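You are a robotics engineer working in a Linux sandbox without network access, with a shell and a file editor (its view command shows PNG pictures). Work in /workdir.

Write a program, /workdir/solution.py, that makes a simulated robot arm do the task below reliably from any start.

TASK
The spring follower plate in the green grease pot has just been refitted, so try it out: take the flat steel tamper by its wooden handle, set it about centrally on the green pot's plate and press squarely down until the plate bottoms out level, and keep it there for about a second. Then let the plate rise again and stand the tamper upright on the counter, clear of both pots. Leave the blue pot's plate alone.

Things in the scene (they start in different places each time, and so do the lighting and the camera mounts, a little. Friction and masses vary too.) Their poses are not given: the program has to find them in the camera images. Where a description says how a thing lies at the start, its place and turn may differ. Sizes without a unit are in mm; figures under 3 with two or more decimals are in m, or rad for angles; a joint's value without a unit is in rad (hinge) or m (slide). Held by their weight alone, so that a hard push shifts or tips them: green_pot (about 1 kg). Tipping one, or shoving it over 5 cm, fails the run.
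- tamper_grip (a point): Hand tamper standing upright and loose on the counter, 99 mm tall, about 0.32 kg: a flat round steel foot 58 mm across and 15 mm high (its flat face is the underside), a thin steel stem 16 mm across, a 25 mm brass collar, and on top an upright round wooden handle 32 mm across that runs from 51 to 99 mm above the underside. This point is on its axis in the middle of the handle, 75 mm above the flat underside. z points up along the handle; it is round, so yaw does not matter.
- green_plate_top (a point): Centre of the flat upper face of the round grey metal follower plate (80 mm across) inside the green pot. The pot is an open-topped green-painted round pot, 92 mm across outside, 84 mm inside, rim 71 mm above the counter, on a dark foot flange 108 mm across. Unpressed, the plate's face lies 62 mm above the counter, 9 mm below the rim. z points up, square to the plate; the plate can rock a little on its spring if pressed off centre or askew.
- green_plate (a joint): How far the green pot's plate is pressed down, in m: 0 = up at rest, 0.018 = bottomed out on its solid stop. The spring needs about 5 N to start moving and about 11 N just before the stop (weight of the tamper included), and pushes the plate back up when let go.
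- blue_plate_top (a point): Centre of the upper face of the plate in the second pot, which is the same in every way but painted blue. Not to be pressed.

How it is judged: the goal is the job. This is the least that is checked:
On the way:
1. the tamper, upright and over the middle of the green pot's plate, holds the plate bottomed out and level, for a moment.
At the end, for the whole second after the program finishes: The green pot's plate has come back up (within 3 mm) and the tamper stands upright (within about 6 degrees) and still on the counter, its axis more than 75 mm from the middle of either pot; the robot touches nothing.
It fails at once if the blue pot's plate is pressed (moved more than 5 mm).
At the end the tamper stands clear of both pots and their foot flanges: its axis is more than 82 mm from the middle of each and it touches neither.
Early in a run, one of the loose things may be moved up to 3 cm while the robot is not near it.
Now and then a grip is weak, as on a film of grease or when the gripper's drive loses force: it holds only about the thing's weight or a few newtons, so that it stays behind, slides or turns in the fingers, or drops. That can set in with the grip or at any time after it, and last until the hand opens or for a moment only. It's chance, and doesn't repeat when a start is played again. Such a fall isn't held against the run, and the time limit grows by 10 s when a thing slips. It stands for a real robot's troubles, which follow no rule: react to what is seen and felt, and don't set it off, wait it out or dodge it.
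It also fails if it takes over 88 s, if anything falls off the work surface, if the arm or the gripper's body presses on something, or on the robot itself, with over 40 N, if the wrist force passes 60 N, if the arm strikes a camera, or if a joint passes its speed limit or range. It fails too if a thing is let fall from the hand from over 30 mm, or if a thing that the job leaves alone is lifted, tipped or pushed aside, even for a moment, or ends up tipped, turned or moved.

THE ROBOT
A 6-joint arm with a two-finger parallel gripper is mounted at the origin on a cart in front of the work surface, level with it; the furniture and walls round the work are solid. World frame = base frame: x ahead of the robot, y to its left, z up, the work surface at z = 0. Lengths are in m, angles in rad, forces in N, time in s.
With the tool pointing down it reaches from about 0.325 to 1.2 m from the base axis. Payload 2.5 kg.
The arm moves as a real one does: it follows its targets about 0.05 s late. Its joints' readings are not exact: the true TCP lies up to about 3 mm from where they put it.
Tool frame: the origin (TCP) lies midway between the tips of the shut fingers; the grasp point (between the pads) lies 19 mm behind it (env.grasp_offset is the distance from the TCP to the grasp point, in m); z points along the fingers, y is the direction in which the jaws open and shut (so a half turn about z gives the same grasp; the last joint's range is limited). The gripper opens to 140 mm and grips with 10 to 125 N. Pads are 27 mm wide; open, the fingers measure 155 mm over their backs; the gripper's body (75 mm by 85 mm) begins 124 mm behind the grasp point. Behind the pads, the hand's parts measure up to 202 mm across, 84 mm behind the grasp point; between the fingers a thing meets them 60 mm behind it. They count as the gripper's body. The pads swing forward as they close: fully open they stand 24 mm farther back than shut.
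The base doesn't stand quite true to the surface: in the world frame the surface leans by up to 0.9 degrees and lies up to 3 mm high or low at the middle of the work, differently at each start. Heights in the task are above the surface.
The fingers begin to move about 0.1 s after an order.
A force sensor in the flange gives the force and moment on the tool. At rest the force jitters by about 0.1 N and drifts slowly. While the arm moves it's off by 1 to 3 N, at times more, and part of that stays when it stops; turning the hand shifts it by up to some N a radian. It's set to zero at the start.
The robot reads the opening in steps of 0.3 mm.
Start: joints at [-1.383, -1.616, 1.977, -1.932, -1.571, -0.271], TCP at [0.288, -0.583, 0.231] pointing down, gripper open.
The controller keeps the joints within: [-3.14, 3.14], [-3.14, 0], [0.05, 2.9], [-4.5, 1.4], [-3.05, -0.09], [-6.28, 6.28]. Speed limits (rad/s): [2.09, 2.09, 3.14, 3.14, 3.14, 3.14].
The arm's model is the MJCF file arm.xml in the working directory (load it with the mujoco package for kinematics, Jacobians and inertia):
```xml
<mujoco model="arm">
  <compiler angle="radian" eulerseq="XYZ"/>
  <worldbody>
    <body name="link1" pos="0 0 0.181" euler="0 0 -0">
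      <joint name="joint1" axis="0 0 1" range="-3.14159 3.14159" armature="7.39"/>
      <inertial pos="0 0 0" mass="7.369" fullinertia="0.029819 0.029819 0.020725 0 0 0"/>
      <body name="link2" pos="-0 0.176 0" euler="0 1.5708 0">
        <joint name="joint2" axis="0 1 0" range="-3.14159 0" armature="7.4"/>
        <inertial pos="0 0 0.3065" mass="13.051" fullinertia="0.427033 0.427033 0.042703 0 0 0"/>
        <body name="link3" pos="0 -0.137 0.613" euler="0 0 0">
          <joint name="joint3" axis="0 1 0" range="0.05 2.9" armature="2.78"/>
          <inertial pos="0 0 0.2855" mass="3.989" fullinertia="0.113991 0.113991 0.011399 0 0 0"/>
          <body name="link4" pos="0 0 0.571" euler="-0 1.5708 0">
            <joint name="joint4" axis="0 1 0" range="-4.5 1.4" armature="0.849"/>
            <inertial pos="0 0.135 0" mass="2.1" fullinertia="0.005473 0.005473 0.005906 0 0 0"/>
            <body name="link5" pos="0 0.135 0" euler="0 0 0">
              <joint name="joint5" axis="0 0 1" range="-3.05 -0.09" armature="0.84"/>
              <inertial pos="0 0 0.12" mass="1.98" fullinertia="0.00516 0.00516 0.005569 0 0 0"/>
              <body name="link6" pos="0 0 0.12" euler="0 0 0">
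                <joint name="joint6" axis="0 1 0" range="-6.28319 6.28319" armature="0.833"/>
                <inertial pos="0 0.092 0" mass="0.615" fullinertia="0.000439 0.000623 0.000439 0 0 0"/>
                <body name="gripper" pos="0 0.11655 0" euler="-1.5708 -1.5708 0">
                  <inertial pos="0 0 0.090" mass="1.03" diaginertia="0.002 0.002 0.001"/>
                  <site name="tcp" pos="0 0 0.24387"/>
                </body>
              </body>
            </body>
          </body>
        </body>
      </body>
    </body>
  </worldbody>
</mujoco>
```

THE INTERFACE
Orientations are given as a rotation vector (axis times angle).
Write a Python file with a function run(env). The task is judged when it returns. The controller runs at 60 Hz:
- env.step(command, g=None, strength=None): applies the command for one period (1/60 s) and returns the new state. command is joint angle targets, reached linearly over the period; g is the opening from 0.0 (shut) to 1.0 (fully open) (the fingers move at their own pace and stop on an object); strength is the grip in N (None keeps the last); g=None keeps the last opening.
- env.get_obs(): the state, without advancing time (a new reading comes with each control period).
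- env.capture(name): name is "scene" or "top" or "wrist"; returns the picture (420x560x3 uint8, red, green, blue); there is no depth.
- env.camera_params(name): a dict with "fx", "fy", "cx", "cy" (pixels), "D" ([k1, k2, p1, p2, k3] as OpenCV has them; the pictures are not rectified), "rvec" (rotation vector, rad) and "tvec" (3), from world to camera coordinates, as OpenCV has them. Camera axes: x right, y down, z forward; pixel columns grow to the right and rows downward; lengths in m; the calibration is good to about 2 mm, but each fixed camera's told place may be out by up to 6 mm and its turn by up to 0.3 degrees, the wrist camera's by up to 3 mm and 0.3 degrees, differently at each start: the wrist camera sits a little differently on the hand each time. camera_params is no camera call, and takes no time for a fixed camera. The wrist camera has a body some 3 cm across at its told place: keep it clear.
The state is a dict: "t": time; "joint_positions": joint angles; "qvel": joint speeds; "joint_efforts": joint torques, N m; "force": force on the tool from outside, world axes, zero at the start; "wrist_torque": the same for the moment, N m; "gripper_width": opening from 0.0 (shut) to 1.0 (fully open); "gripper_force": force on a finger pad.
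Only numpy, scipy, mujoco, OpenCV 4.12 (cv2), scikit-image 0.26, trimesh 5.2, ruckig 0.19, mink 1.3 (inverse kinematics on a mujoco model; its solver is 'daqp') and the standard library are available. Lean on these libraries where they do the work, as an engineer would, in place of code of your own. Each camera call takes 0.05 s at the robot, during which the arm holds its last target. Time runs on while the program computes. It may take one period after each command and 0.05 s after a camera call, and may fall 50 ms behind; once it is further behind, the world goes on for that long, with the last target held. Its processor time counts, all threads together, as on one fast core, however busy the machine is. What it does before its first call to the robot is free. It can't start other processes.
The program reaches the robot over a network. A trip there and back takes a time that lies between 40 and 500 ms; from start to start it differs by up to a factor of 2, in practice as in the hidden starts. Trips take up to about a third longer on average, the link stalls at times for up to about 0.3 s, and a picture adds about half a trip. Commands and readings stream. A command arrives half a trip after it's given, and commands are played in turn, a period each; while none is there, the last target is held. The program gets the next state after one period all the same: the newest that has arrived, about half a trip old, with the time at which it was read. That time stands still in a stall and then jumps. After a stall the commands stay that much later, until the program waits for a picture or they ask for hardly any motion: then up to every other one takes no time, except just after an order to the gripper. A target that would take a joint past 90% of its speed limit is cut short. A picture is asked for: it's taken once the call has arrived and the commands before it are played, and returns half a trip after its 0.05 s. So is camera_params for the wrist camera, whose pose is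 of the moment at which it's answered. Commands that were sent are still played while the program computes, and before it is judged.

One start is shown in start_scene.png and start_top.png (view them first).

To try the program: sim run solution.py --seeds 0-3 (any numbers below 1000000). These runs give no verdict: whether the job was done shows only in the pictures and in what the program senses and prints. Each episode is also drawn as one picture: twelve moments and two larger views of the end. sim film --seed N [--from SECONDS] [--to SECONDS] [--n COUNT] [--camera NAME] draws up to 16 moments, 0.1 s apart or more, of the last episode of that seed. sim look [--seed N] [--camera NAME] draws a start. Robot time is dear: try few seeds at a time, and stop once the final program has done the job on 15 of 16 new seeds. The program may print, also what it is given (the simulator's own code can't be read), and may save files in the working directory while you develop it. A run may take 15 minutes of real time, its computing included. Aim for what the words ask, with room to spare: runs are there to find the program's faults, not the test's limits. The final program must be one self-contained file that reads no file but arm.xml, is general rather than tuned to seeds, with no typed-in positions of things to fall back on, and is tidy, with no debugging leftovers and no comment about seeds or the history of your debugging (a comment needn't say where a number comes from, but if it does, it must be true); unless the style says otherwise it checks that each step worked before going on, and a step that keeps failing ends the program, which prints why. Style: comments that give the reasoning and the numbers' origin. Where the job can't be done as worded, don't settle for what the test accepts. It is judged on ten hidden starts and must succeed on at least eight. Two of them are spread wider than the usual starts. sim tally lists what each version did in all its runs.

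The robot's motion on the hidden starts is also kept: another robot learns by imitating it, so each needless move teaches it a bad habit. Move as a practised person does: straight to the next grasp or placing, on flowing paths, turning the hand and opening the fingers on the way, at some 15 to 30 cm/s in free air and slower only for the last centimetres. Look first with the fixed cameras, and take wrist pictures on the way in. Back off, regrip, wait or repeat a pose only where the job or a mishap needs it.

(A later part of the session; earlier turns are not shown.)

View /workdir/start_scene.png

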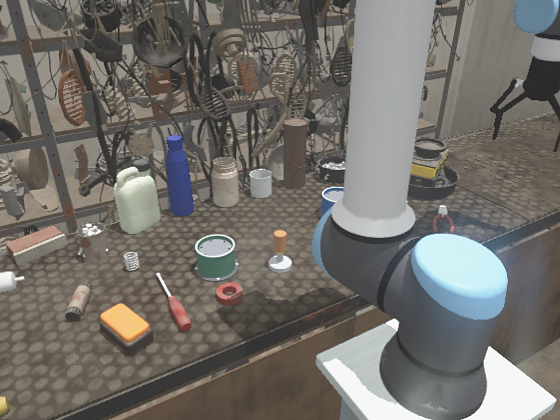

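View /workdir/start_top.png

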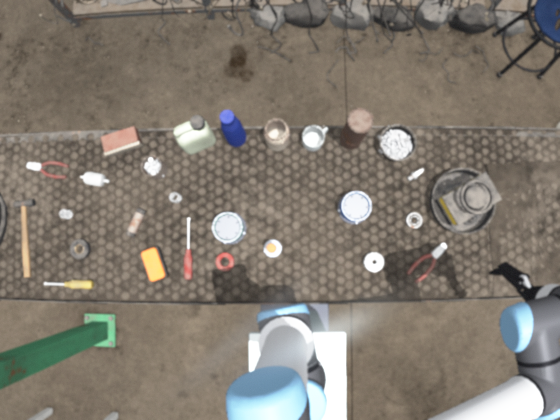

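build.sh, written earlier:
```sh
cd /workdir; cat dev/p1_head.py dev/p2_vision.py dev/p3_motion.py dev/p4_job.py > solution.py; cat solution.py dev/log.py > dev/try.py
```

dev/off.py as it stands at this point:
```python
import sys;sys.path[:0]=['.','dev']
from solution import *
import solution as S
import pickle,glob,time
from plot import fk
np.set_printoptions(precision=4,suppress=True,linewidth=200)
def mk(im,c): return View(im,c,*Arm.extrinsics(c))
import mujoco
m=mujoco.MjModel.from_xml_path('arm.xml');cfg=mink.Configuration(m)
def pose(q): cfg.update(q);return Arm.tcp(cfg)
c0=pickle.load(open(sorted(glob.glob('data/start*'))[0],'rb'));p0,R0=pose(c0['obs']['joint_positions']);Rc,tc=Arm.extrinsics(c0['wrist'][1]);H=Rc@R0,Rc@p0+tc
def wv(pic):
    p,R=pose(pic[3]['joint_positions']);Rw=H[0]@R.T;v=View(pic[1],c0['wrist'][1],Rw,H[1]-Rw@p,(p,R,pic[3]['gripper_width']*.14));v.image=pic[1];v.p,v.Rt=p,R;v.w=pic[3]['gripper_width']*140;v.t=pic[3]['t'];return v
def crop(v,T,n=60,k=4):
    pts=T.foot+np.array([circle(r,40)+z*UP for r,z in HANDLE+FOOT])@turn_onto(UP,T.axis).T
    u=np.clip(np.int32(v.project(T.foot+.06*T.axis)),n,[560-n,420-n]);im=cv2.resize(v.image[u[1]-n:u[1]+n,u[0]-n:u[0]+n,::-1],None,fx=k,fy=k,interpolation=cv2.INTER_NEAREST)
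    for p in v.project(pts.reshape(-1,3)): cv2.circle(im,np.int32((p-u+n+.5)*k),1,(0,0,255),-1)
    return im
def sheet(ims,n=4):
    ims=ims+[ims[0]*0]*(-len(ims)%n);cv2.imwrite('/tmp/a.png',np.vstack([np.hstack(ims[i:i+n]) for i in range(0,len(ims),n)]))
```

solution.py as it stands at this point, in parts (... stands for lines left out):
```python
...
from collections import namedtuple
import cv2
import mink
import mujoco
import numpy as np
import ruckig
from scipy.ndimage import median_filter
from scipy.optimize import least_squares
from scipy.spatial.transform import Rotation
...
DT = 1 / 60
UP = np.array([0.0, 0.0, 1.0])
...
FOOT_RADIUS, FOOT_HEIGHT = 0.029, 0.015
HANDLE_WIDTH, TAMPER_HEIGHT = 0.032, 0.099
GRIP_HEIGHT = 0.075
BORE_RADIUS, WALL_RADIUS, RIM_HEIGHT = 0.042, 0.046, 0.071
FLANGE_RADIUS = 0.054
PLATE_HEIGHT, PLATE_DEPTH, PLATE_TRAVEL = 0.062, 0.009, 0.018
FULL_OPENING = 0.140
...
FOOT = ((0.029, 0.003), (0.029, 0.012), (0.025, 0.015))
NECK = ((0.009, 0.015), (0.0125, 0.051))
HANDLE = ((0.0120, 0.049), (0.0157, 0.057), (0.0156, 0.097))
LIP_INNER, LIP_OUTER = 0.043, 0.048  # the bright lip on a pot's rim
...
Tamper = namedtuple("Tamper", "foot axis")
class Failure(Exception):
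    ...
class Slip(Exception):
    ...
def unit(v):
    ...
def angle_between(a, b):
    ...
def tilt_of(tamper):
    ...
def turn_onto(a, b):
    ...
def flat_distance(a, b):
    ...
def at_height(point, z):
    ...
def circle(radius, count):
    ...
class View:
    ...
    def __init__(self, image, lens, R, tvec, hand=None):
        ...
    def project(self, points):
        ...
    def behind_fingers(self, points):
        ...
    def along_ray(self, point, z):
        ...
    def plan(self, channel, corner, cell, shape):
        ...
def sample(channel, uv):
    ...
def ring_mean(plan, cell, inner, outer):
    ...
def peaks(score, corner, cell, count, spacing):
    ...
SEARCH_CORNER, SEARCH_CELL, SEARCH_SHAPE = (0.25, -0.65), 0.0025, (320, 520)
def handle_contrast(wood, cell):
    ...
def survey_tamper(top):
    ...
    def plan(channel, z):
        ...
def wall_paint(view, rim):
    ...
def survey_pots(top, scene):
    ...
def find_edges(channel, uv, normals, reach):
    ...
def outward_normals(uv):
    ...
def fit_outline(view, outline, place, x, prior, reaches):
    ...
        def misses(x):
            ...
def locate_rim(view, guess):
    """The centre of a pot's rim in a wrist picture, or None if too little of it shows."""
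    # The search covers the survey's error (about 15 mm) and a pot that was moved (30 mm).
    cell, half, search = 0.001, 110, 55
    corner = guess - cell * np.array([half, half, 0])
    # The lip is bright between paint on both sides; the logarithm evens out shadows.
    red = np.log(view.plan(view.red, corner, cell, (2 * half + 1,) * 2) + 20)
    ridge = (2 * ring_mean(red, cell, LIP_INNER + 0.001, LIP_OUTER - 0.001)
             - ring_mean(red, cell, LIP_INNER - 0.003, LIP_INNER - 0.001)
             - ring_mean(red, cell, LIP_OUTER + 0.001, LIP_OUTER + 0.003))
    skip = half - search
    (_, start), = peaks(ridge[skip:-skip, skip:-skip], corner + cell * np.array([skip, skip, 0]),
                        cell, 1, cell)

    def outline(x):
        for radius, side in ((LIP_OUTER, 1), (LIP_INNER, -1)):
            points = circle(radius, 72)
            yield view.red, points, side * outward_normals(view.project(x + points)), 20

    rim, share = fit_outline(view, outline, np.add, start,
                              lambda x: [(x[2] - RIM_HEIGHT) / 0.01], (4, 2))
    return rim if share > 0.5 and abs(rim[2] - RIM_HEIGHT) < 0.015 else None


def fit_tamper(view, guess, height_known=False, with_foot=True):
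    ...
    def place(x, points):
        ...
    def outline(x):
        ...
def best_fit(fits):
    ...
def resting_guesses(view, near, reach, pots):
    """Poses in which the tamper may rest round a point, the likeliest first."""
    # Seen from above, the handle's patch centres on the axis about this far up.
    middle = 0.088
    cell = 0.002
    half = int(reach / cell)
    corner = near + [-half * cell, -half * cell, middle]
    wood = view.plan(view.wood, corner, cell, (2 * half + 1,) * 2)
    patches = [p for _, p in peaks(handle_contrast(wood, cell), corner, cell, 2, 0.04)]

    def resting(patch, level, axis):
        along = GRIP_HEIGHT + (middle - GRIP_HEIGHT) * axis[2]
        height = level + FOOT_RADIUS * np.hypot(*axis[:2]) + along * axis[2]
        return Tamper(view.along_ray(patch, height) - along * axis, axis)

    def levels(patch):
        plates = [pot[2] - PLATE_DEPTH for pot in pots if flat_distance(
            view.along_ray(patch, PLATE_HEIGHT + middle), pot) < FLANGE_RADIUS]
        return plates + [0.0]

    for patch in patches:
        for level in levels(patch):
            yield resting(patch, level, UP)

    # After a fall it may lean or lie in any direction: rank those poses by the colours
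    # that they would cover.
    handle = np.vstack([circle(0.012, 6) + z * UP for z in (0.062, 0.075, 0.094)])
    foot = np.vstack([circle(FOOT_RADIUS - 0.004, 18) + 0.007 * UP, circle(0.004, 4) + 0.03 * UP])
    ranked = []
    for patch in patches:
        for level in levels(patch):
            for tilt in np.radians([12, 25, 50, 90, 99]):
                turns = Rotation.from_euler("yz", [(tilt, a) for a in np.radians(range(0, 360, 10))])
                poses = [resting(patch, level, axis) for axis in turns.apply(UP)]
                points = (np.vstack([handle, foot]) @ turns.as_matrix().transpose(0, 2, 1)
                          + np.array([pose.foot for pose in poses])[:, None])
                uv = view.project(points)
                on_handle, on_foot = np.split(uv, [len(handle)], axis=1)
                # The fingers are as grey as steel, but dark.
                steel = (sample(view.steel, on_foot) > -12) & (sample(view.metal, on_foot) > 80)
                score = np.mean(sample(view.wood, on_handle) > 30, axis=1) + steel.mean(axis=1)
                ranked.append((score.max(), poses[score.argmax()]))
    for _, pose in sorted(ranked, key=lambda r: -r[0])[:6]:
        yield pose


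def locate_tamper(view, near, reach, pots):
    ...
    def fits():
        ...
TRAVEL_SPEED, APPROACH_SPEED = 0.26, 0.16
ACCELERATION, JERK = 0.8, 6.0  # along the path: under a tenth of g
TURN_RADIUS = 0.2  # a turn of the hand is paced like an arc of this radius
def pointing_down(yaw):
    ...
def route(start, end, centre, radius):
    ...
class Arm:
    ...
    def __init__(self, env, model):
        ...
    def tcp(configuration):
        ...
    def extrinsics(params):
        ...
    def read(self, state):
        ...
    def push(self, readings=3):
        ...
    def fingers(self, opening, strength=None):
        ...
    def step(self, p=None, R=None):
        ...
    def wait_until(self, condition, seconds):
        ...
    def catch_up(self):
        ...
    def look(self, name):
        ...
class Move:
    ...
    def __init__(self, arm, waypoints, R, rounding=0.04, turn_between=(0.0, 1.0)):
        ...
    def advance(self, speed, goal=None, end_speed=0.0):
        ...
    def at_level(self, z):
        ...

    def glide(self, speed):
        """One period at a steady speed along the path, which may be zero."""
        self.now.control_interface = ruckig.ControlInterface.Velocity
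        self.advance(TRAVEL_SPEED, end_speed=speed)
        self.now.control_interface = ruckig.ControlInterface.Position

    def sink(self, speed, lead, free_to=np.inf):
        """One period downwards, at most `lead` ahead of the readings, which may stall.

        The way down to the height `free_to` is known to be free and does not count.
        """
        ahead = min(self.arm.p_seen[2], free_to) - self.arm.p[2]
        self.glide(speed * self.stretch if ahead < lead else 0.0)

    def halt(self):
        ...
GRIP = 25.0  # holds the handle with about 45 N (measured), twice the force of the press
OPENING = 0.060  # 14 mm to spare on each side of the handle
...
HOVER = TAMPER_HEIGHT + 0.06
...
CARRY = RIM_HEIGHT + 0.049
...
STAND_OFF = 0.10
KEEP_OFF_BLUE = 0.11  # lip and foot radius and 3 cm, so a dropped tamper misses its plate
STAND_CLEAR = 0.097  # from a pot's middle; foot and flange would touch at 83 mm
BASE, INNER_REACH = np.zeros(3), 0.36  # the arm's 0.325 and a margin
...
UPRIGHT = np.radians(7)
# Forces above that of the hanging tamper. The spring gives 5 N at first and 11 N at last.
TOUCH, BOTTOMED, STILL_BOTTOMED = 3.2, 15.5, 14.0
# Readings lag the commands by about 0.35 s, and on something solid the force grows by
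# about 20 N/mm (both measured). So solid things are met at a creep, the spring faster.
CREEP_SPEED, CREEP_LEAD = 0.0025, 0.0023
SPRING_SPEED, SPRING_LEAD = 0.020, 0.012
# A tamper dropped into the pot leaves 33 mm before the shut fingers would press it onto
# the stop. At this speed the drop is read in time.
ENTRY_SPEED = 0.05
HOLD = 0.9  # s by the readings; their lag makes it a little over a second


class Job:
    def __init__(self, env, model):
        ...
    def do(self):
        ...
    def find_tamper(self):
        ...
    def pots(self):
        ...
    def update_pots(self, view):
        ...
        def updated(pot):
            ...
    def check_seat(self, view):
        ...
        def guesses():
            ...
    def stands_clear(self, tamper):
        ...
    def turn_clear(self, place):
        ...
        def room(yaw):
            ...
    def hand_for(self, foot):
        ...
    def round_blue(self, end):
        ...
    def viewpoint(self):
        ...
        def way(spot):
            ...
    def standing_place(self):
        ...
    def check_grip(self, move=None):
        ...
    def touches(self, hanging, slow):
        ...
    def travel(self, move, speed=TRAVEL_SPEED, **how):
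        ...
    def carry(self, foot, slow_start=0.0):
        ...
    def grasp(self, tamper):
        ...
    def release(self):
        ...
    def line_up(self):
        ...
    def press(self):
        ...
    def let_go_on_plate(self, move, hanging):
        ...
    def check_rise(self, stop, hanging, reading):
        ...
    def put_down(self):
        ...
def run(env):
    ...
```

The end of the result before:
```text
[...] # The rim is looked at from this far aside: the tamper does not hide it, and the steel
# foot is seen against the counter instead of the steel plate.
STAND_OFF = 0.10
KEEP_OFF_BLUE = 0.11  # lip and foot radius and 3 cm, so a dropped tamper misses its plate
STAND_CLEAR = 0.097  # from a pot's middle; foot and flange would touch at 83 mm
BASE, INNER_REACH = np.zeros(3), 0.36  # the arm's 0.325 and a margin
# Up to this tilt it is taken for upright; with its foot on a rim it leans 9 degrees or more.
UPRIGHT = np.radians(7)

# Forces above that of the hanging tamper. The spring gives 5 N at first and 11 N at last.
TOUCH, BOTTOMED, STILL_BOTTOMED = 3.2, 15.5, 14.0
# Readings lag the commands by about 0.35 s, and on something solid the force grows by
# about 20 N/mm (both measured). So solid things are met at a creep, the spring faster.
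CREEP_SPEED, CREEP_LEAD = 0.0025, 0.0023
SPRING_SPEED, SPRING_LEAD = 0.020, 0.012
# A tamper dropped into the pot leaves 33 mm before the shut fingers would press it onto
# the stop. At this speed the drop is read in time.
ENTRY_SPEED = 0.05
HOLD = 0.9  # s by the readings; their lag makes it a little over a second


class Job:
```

```bash
cd /workdir; python - <<'E'
s=open('dev/p2_vision.py').read()
s=s.replace("                              lambda x: [(x[2] - RIM","                             lambda x: [(x[2] - RIM")
s=s.replace('''                turns = Rotation.from_euler("yz", [(tilt, a) for a in np.radians(range(0, 360, 10))])''','''                turns = Rotation.from_euler("yz", [(tilt, a) for a in directions])''')
s=s.replace("    ranked = []\n","    directions, ranked = np.radians(range(0, 360, 10)), []\n")
open('dev/p2_vision.py','w').write(s)
s=open('dev/p3_motion.py').read()
s=s.replace("free_to=np.inf","free_to")
open('dev/p3_motion.py','w').write(s)
s=open('dev/p4_job.py').read()
s=s.replace("At this speed the drop is read in time.","At this speed that takes nearly twice the readings' lag.")
open('dev/p4_job.py','w').write(s)
E
sh dev/build.sh; sim run solution.py --seeds 200-207
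```

```text
seed 200: ran (21.23 s, 0.07 s of it while the program computed)
  peaks (forces smoothed over 0.04 s; joint_speed as a share of its limit): {'wrist_N': 22.52, 'joint_speed': 0.27}
  printed:
    13.4 s: held the plate on its stop with 24 N, 18.6 mm below the first touch
    15.6 s: felt the plate follow for 19.6 mm
    Done after 19.8 s.
seed 201: ran (20.01 s, 0.15 s of it while the program computed)
  peaks (forces smoothed over 0.04 s; joint_speed as a share of its limit): {'wrist_N': 20.91, 'joint_speed': 0.32}
  printed:
    12.6 s: held the plate on its stop with 23 N, 18.5 mm below the first touch
    14.7 s: felt the plate follow for 19.2 mm
    Done after 18.6 s.
seed 202: ran (18.82 s, 0.1 s of it while the program computed)
  peaks (forces smoothed over 0.04 s; joint_speed as a share of its limit): {'wrist_N': 18.86, 'joint_speed': 0.23}
  printed:
    11.8 s: held the plate on its stop with 22 N, 18.8 mm below the first touch
    13.8 s: felt the plate follow for 18.9 mm
    Done after 17.4 s.
seed 203: ran (20.31 s, 0.16 s of it while the program computed)
  peaks (forces smoothed over 0.04 s; joint_speed as a share of its limit): {'wrist_N': 20.52, 'joint_speed': 0.24}
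  printed:
    12.6 s: held the plate on its stop with 23 N, 18.5 mm below the first touch
    14.8 s: felt the plate follow for 18.7 mm
    Done after 18.9 s.
seed 204: ran (21.49 s, 0.06 s of it while the program computed)
  peaks (forces smoothed over 0.04 s; joint_speed as a share of its limit): {'wrist_N': 21.59, 'joint_speed': 0.28}
  printed:
    13.3 s: held the plate on its stop with 25 N, 18.8 mm below the first touch
    15.9 s: felt the plate follow for 19.0 mm
    Done after 20.0 s.
seed 205: ran (19.93 s, 0.05 s of it while the program computed)
  peaks (forces smoothed over 0.04 s; joint_speed as a share of its limit): {'wrist_N': 18.82, 'joint_speed': 0.29}
  printed:
    12.8 s: held the plate on its stop with 22 N, 18.6 mm below the first touch
    14.9 s: felt the plate follow for 18.7 mm
    Done after 18.5 s.
seed 206: ran (27.24 s, 0.05 s of it while the program computed)
  peaks (forces smoothed over 0.04 s; joint_speed as a share of its limit): {'wrist_N': 21.8, 'joint_speed': 0.3}
  printed:
    6.9 s: the tamper slipped out of the fingers
    17.1 s: held the plate on its stop with 24 N, 18.7 mm below the first touch
    19.6 s: felt the plate follow for 18.8 mm
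    20.1 s: the tamper has slid 5 mm and turned 0 degrees in the fingers
    Done after 25.8 s.
seed 207: ran (20.83 s, 0.13 s of it while the program computed)
  peaks (forces smoothed over 0.04 s; joint_speed as a share of its limit): {'wrist_N': 23.08, 'joint_speed': 0.26}
  printed:
    13.3 s: held the plate on its stop with 25 N, 18.6 mm below the first touch
    15.3 s: felt the plate follow for 19.0 mm
    Done after 19.3 s.
seed 200 drawn, picture: /workdir/pics/film_38_200.png
seed 201 drawn, picture: /workdir/pics/film_38_201.png
seed 202 drawn, picture: /workdir/pics/film_38_202.png
seed 203 drawn, picture: /workdir/pics/film_38_203.png
seed 204 drawn, picture: /workdir/pics/film_38_204.png
seed 205 drawn, picture: /workdir/pics/film_38_205.png
seed 206 drawn, picture: /workdir/pics/film_38_206.png
seed 207 drawn, picture: /workdir/pics/film_38_207.png
8 run
```

```bash
cd /workdir; cat > dev/chk.py <<'E'
import sys,subprocess,cv2,numpy as np,glob,os
rows=[]
for a in sys.argv[1:]:
    s,t=a.split(':');t=float(t)-.4;r=[]
    for cam in('wrist','scene'):
        f=subprocess.run(f'sim film --seed {s} --from {t} --to {t+.1} --n 1 --camera {cam}',shell=True,capture_output=True,text=True).stdout.split()[-1]
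        im=cv2.imread(f);im=im[:im.shape[0],:im.shape[0]*4//3];im=cv2.resize(im,(560,420),interpolation=cv2.INTER_CUBIC)
        r.append(cv2.resize(im[140:310,175:345] if cam=='wrist' else im[130:300,150:320],(260,260),interpolation=cv2.INTER_CUBIC))
    e=cv2.imread(max(glob.glob(f'pics/film_*_{s}.png'),key=os.path.getmtime))[675:,:600];r.append(cv2.resize(e,(346,260)))
    row=cv2.convertScaleAbs(np.hstack(r),alpha=1.5);cv2.putText(row,s,(5,20),0,.7,(0,255,255),2);rows.append(row)
cv2.imwrite('/tmp/a.png',np.vstack([np.hstack(rows[i:i+2]) for i in range(0,len(rows),2)]))
E
python dev/chk.py 200:13.4 201:12.6 202:11.8 203:12.6 204:13.3 205:12.8 206:17.1 207:13.3
```

View /tmp/a.png

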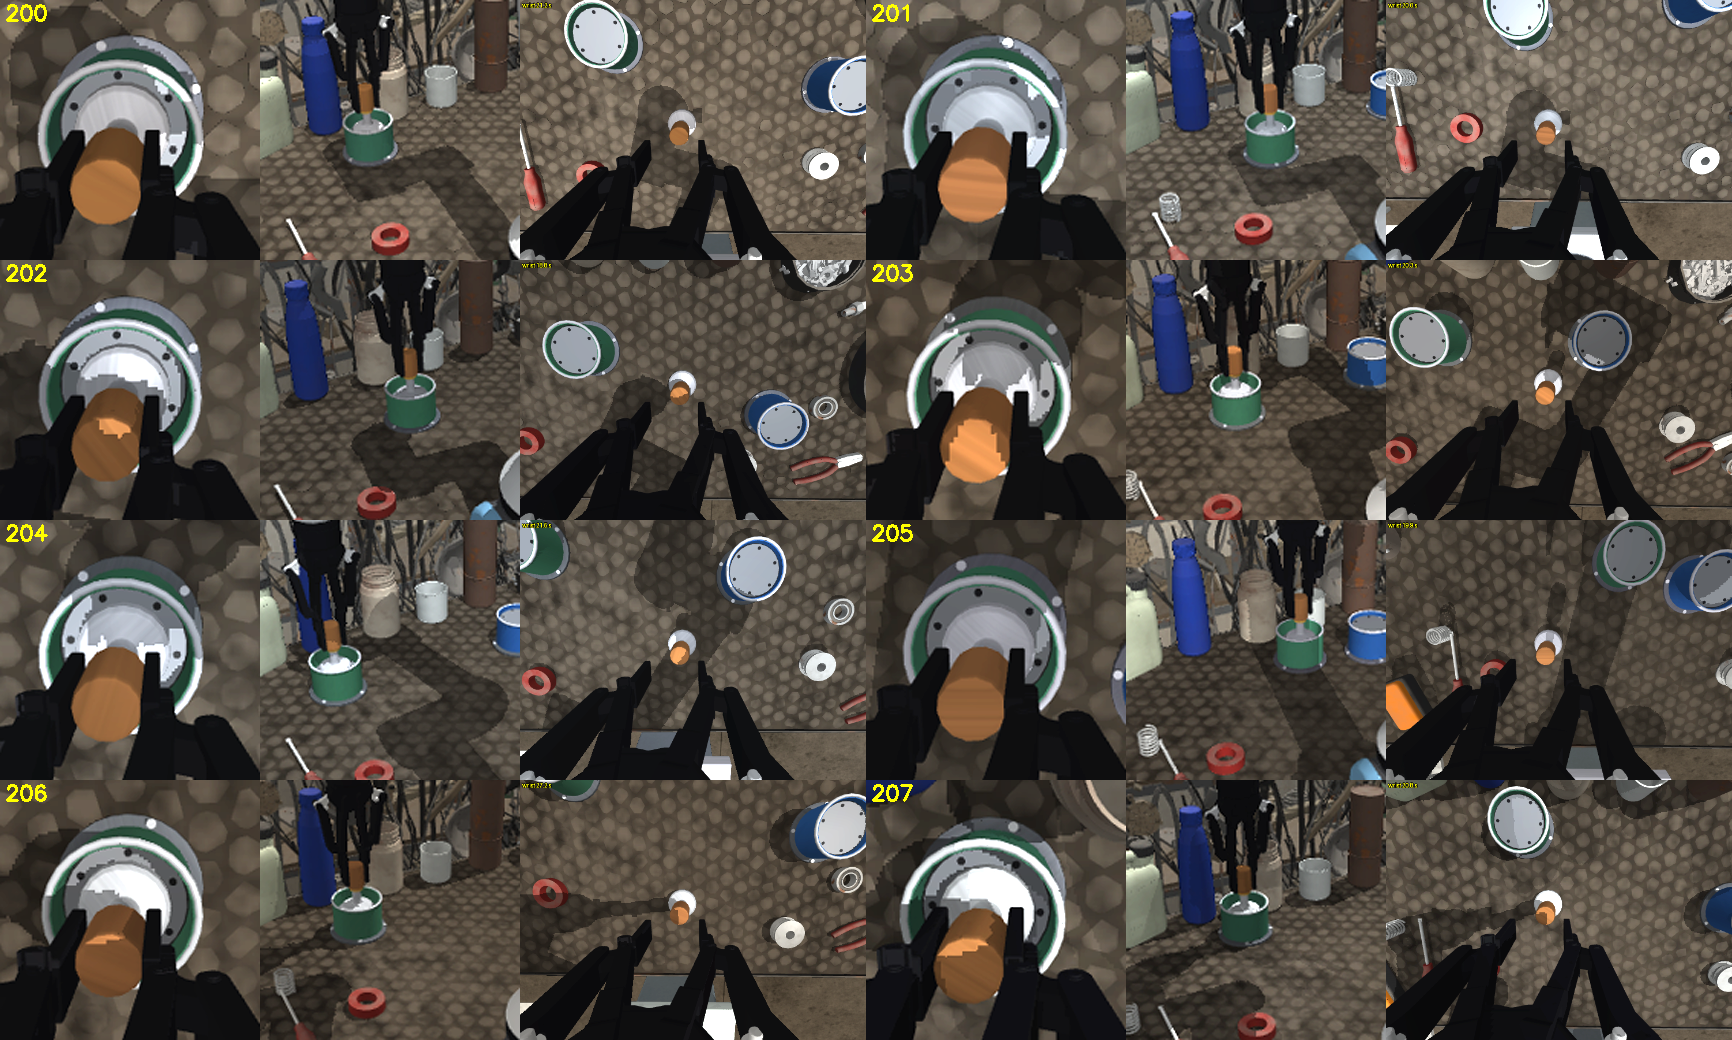

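```bash
cd /workdir; sim run solution.py --seeds 208-215 | tee /tmp/o.txt | grep -v drawn; python dev/chk.py $(awk '/^seed .*: /{s=$2} /held the plate/{print s $1}' /tmp/o.txt)
```

View /tmp/a.png

```text
seed 208: ran (19.37 s, 0.11 s of it while the program computed)
  peaks (forces smoothed over 0.04 s; joint_speed as a share of its limit): {'wrist_N': 19.49, 'joint_speed': 0.29}
  printed:
    12.5 s: held the plate on its stop with 22 N, 18.7 mm below the first touch
    14.4 s: felt the plate follow for 18.8 mm
    Done after 18.0 s.
seed 209: ran (20.86 s, 0.2 s of it while the program computed)
  peaks (forces smoothed over 0.04 s; joint_speed as a share of its limit): {'wrist_N': 21.54, 'joint_speed': 0.29}
  printed:
    13.2 s: held the plate on its stop with 25 N, 18.7 mm below the first touch
    15.4 s: felt the plate follow for 18.8 mm
    Done after 19.3 s.
seed 210: ran (19.63 s, 0.07 s of it while the program computed)
  peaks (forces smoothed over 0.04 s; joint_speed as a share of its limit): {'wrist_N': 21.31, 'joint_speed': 0.27}
  printed:
    12.2 s: held the plate on its stop with 24 N, 18.6 mm below the first touch
    14.4 s: felt the plate follow for 19.1 mm
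    Done after 18.2 s.
seed 211: ran (22.42 s, 0.06 s of it while the program computed)
  peaks (forces smoothed over 0.04 s; joint_speed as a share of its limit): {'wrist_N': 24.38, 'joint_speed': 0.28}
  printed:
    14.9 s: held the plate on its stop with 26 N, 21.9 mm below the first touch
    16.7 s: felt the plate follow for 18.8 mm
    Done after 21.0 s.
seed 212: ran (21.03 s, 0.07 s of it while the program computed)
  peaks (forces smoothed over 0.04 s; joint_speed as a share of its limit): {'wrist_N': 20.11, 'joint_speed': 0.31}
  printed:
    13.1 s: held the plate on its stop with 22 N, 18.6 mm below the first touch
    16.1 s: felt the plate follow for 18.6 mm
    Done after 19.6 s.
seed 213: ran (19.74 s)
  peaks (forces smoothed over 0.04 s; joint_speed as a share of its limit): {'wrist_N': 20.6, 'joint_speed': 0.32}
  printed:
    12.5 s: held the plate on its stop with 22 N, 18.9 mm below the first touch
    14.8 s: felt the plate follow for 18.9 mm
    Done after 18.4 s.
seed 214: ran (18.94 s, 0.12 s of it while the program computed)
  peaks (forces smoothed over 0.04 s; joint_speed as a share of its limit): {'wrist_N': 18.75, 'joint_speed': 0.27}
  printed:
    12.3 s: held the plate on its stop with 21 N, 18.9 mm below the first touch
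    14.0 s: felt the plate follow for 19.1 mm
    Done after 17.6 s.
seed 215: ran (18.7 s, 0.05 s of it while the program computed)
  peaks (forces smoothed over 0.04 s; joint_speed as a share of its limit): {'wrist_N': 19.13, 'joint_speed': 0.3}
  printed:
    11.9 s: held the plate on its stop with 21 N, 18.7 mm below the first touch
    13.9 s: felt the plate follow for 18.3 mm
    Done after 17.3 s.
8 run
```

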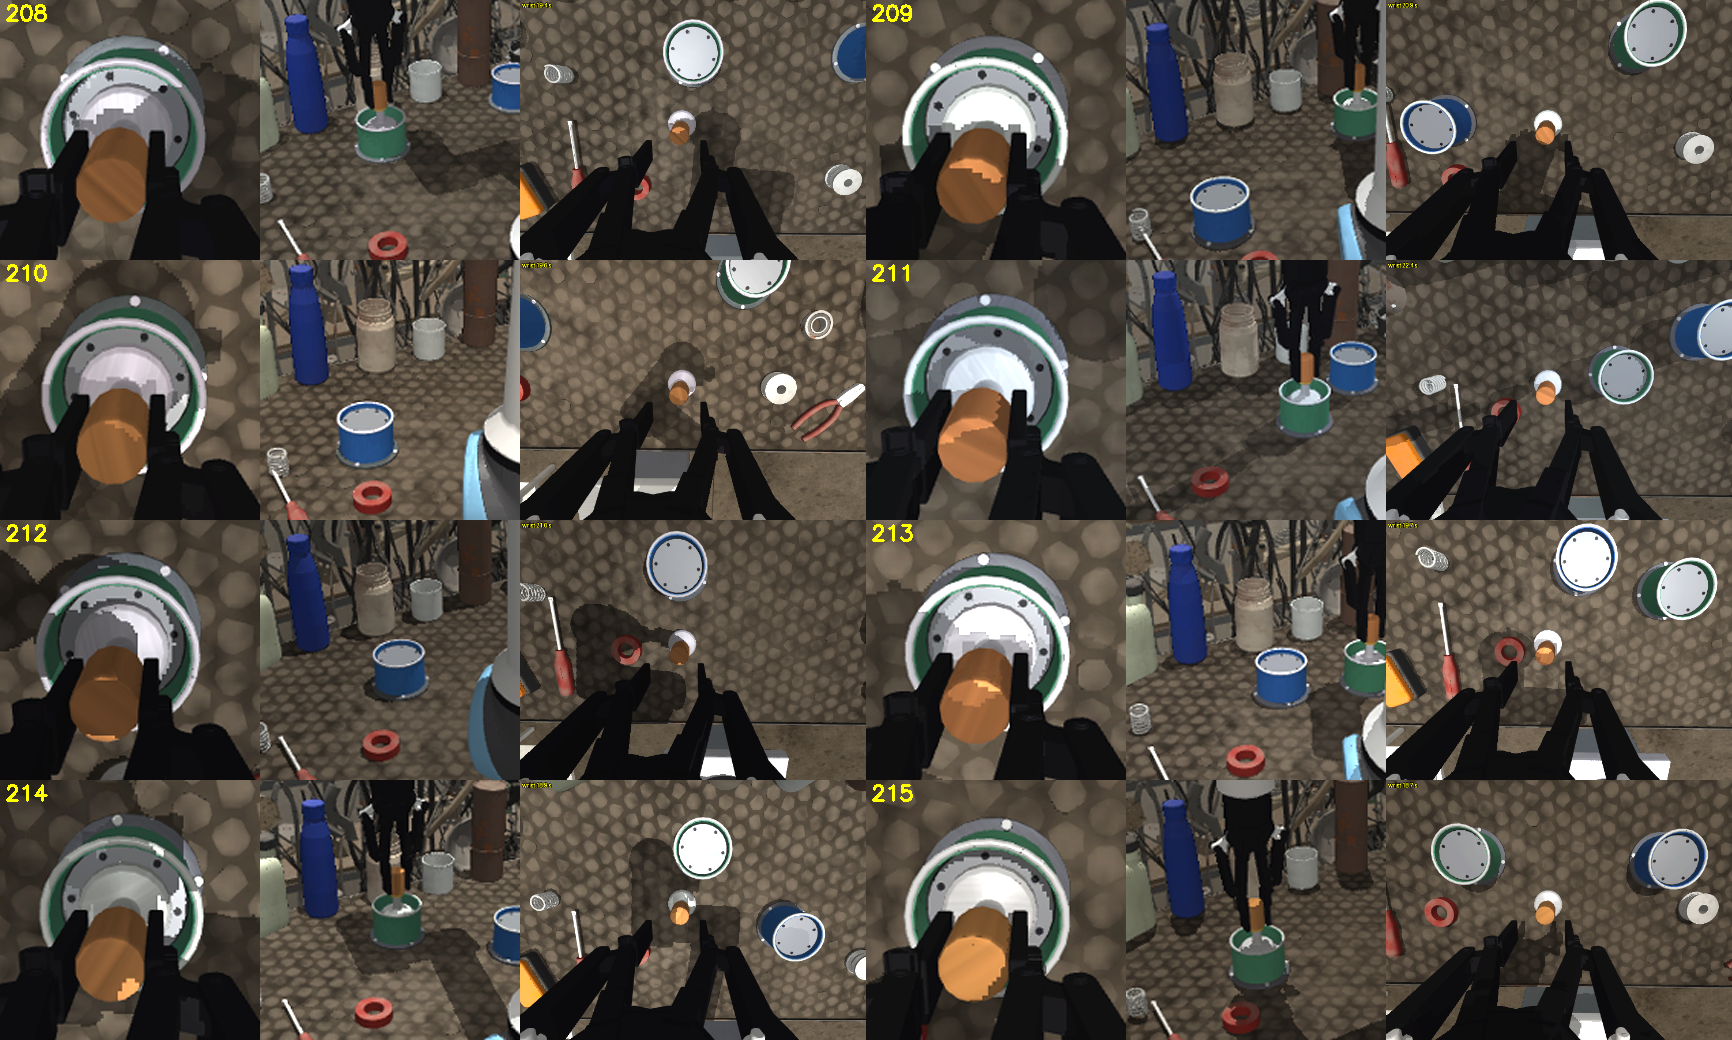

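```bash
cd /workdir; sim tally; grep -n -i -E "seed|debug|pickle|open\(|LIGHT_GRIP" solution.py; wc -l solution.py; mkdir -p /tmp/keep; mv dev data __pycache__ /tmp/keep 2>/dev/null; ls
```

```text
versions 1-6: 16 runs
version 7, dev/f_rim.py: 2 runs, on seeds 107-108; peak wrist force 5 N, highest fall 31 mm, largest shift of a thing to be left alone 0 mm
version 8, dev/f_back.py: 1 runs, on seeds 109; peak wrist force 19 N, highest fall 33 mm, largest shift of a thing to be left alone 0 mm
version 9, dev/f_rim.py: 2 runs, on seeds 107-108; peak wrist force 63 N, highest fall 31 mm, largest shift of a thing to be left alone 0 mm
version 10, dev/f_back.py: 1 runs, on seeds 109; peak wrist force 19 N, highest fall 37 mm, largest shift of a thing to be left alone 0 mm
version 11, dev/f_carry.py: 1 runs, on seeds 110; peak wrist force 21 N, highest fall 71 mm, largest shift of a thing to be left alone 0 mm
version 12, dev/f_rim.py: 2 runs, on seeds 107-108; peak wrist force 61 N, highest fall 31 mm, largest shift of a thing to be left alone 0 mm
version 13, dev/f_exit.py: 1 runs, on seeds 111; peak wrist force 21 N, highest fall 6 mm, largest shift of a thing to be left alone 0 mm
version 14, dev/f_rim.py: 1 runs, on seeds 107; peak wrist force 43 N, highest fall 31 mm, largest shift of a thing to be left alone 0 mm
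version 15, dev/f_rim.py: 1 runs, on seeds 108; peak wrist force 61 N, highest fall 30 mm, largest shift of a thing to be left alone 0 mm
version 16, dev/f_rim.py: 1 runs, on seeds 108; peak wrist force 55 N, highest fall 31 mm, largest shift of a thing to be left alone 0 mm
version 17, dev/f_press.py: 1 runs, on seeds 107; peak wrist force 24 N, highest fall 0 mm, largest shift of a thing to be left alone 0 mm
version 18, solution.py as it stands: 16 runs, on seeds 200-215; peak wrist force 24 N, highest fall 0 mm, largest shift of a thing to be left alone 0 mm
976 solution.py
arm.xml
pics
solution.py
start_scene.png
start_top.png
```

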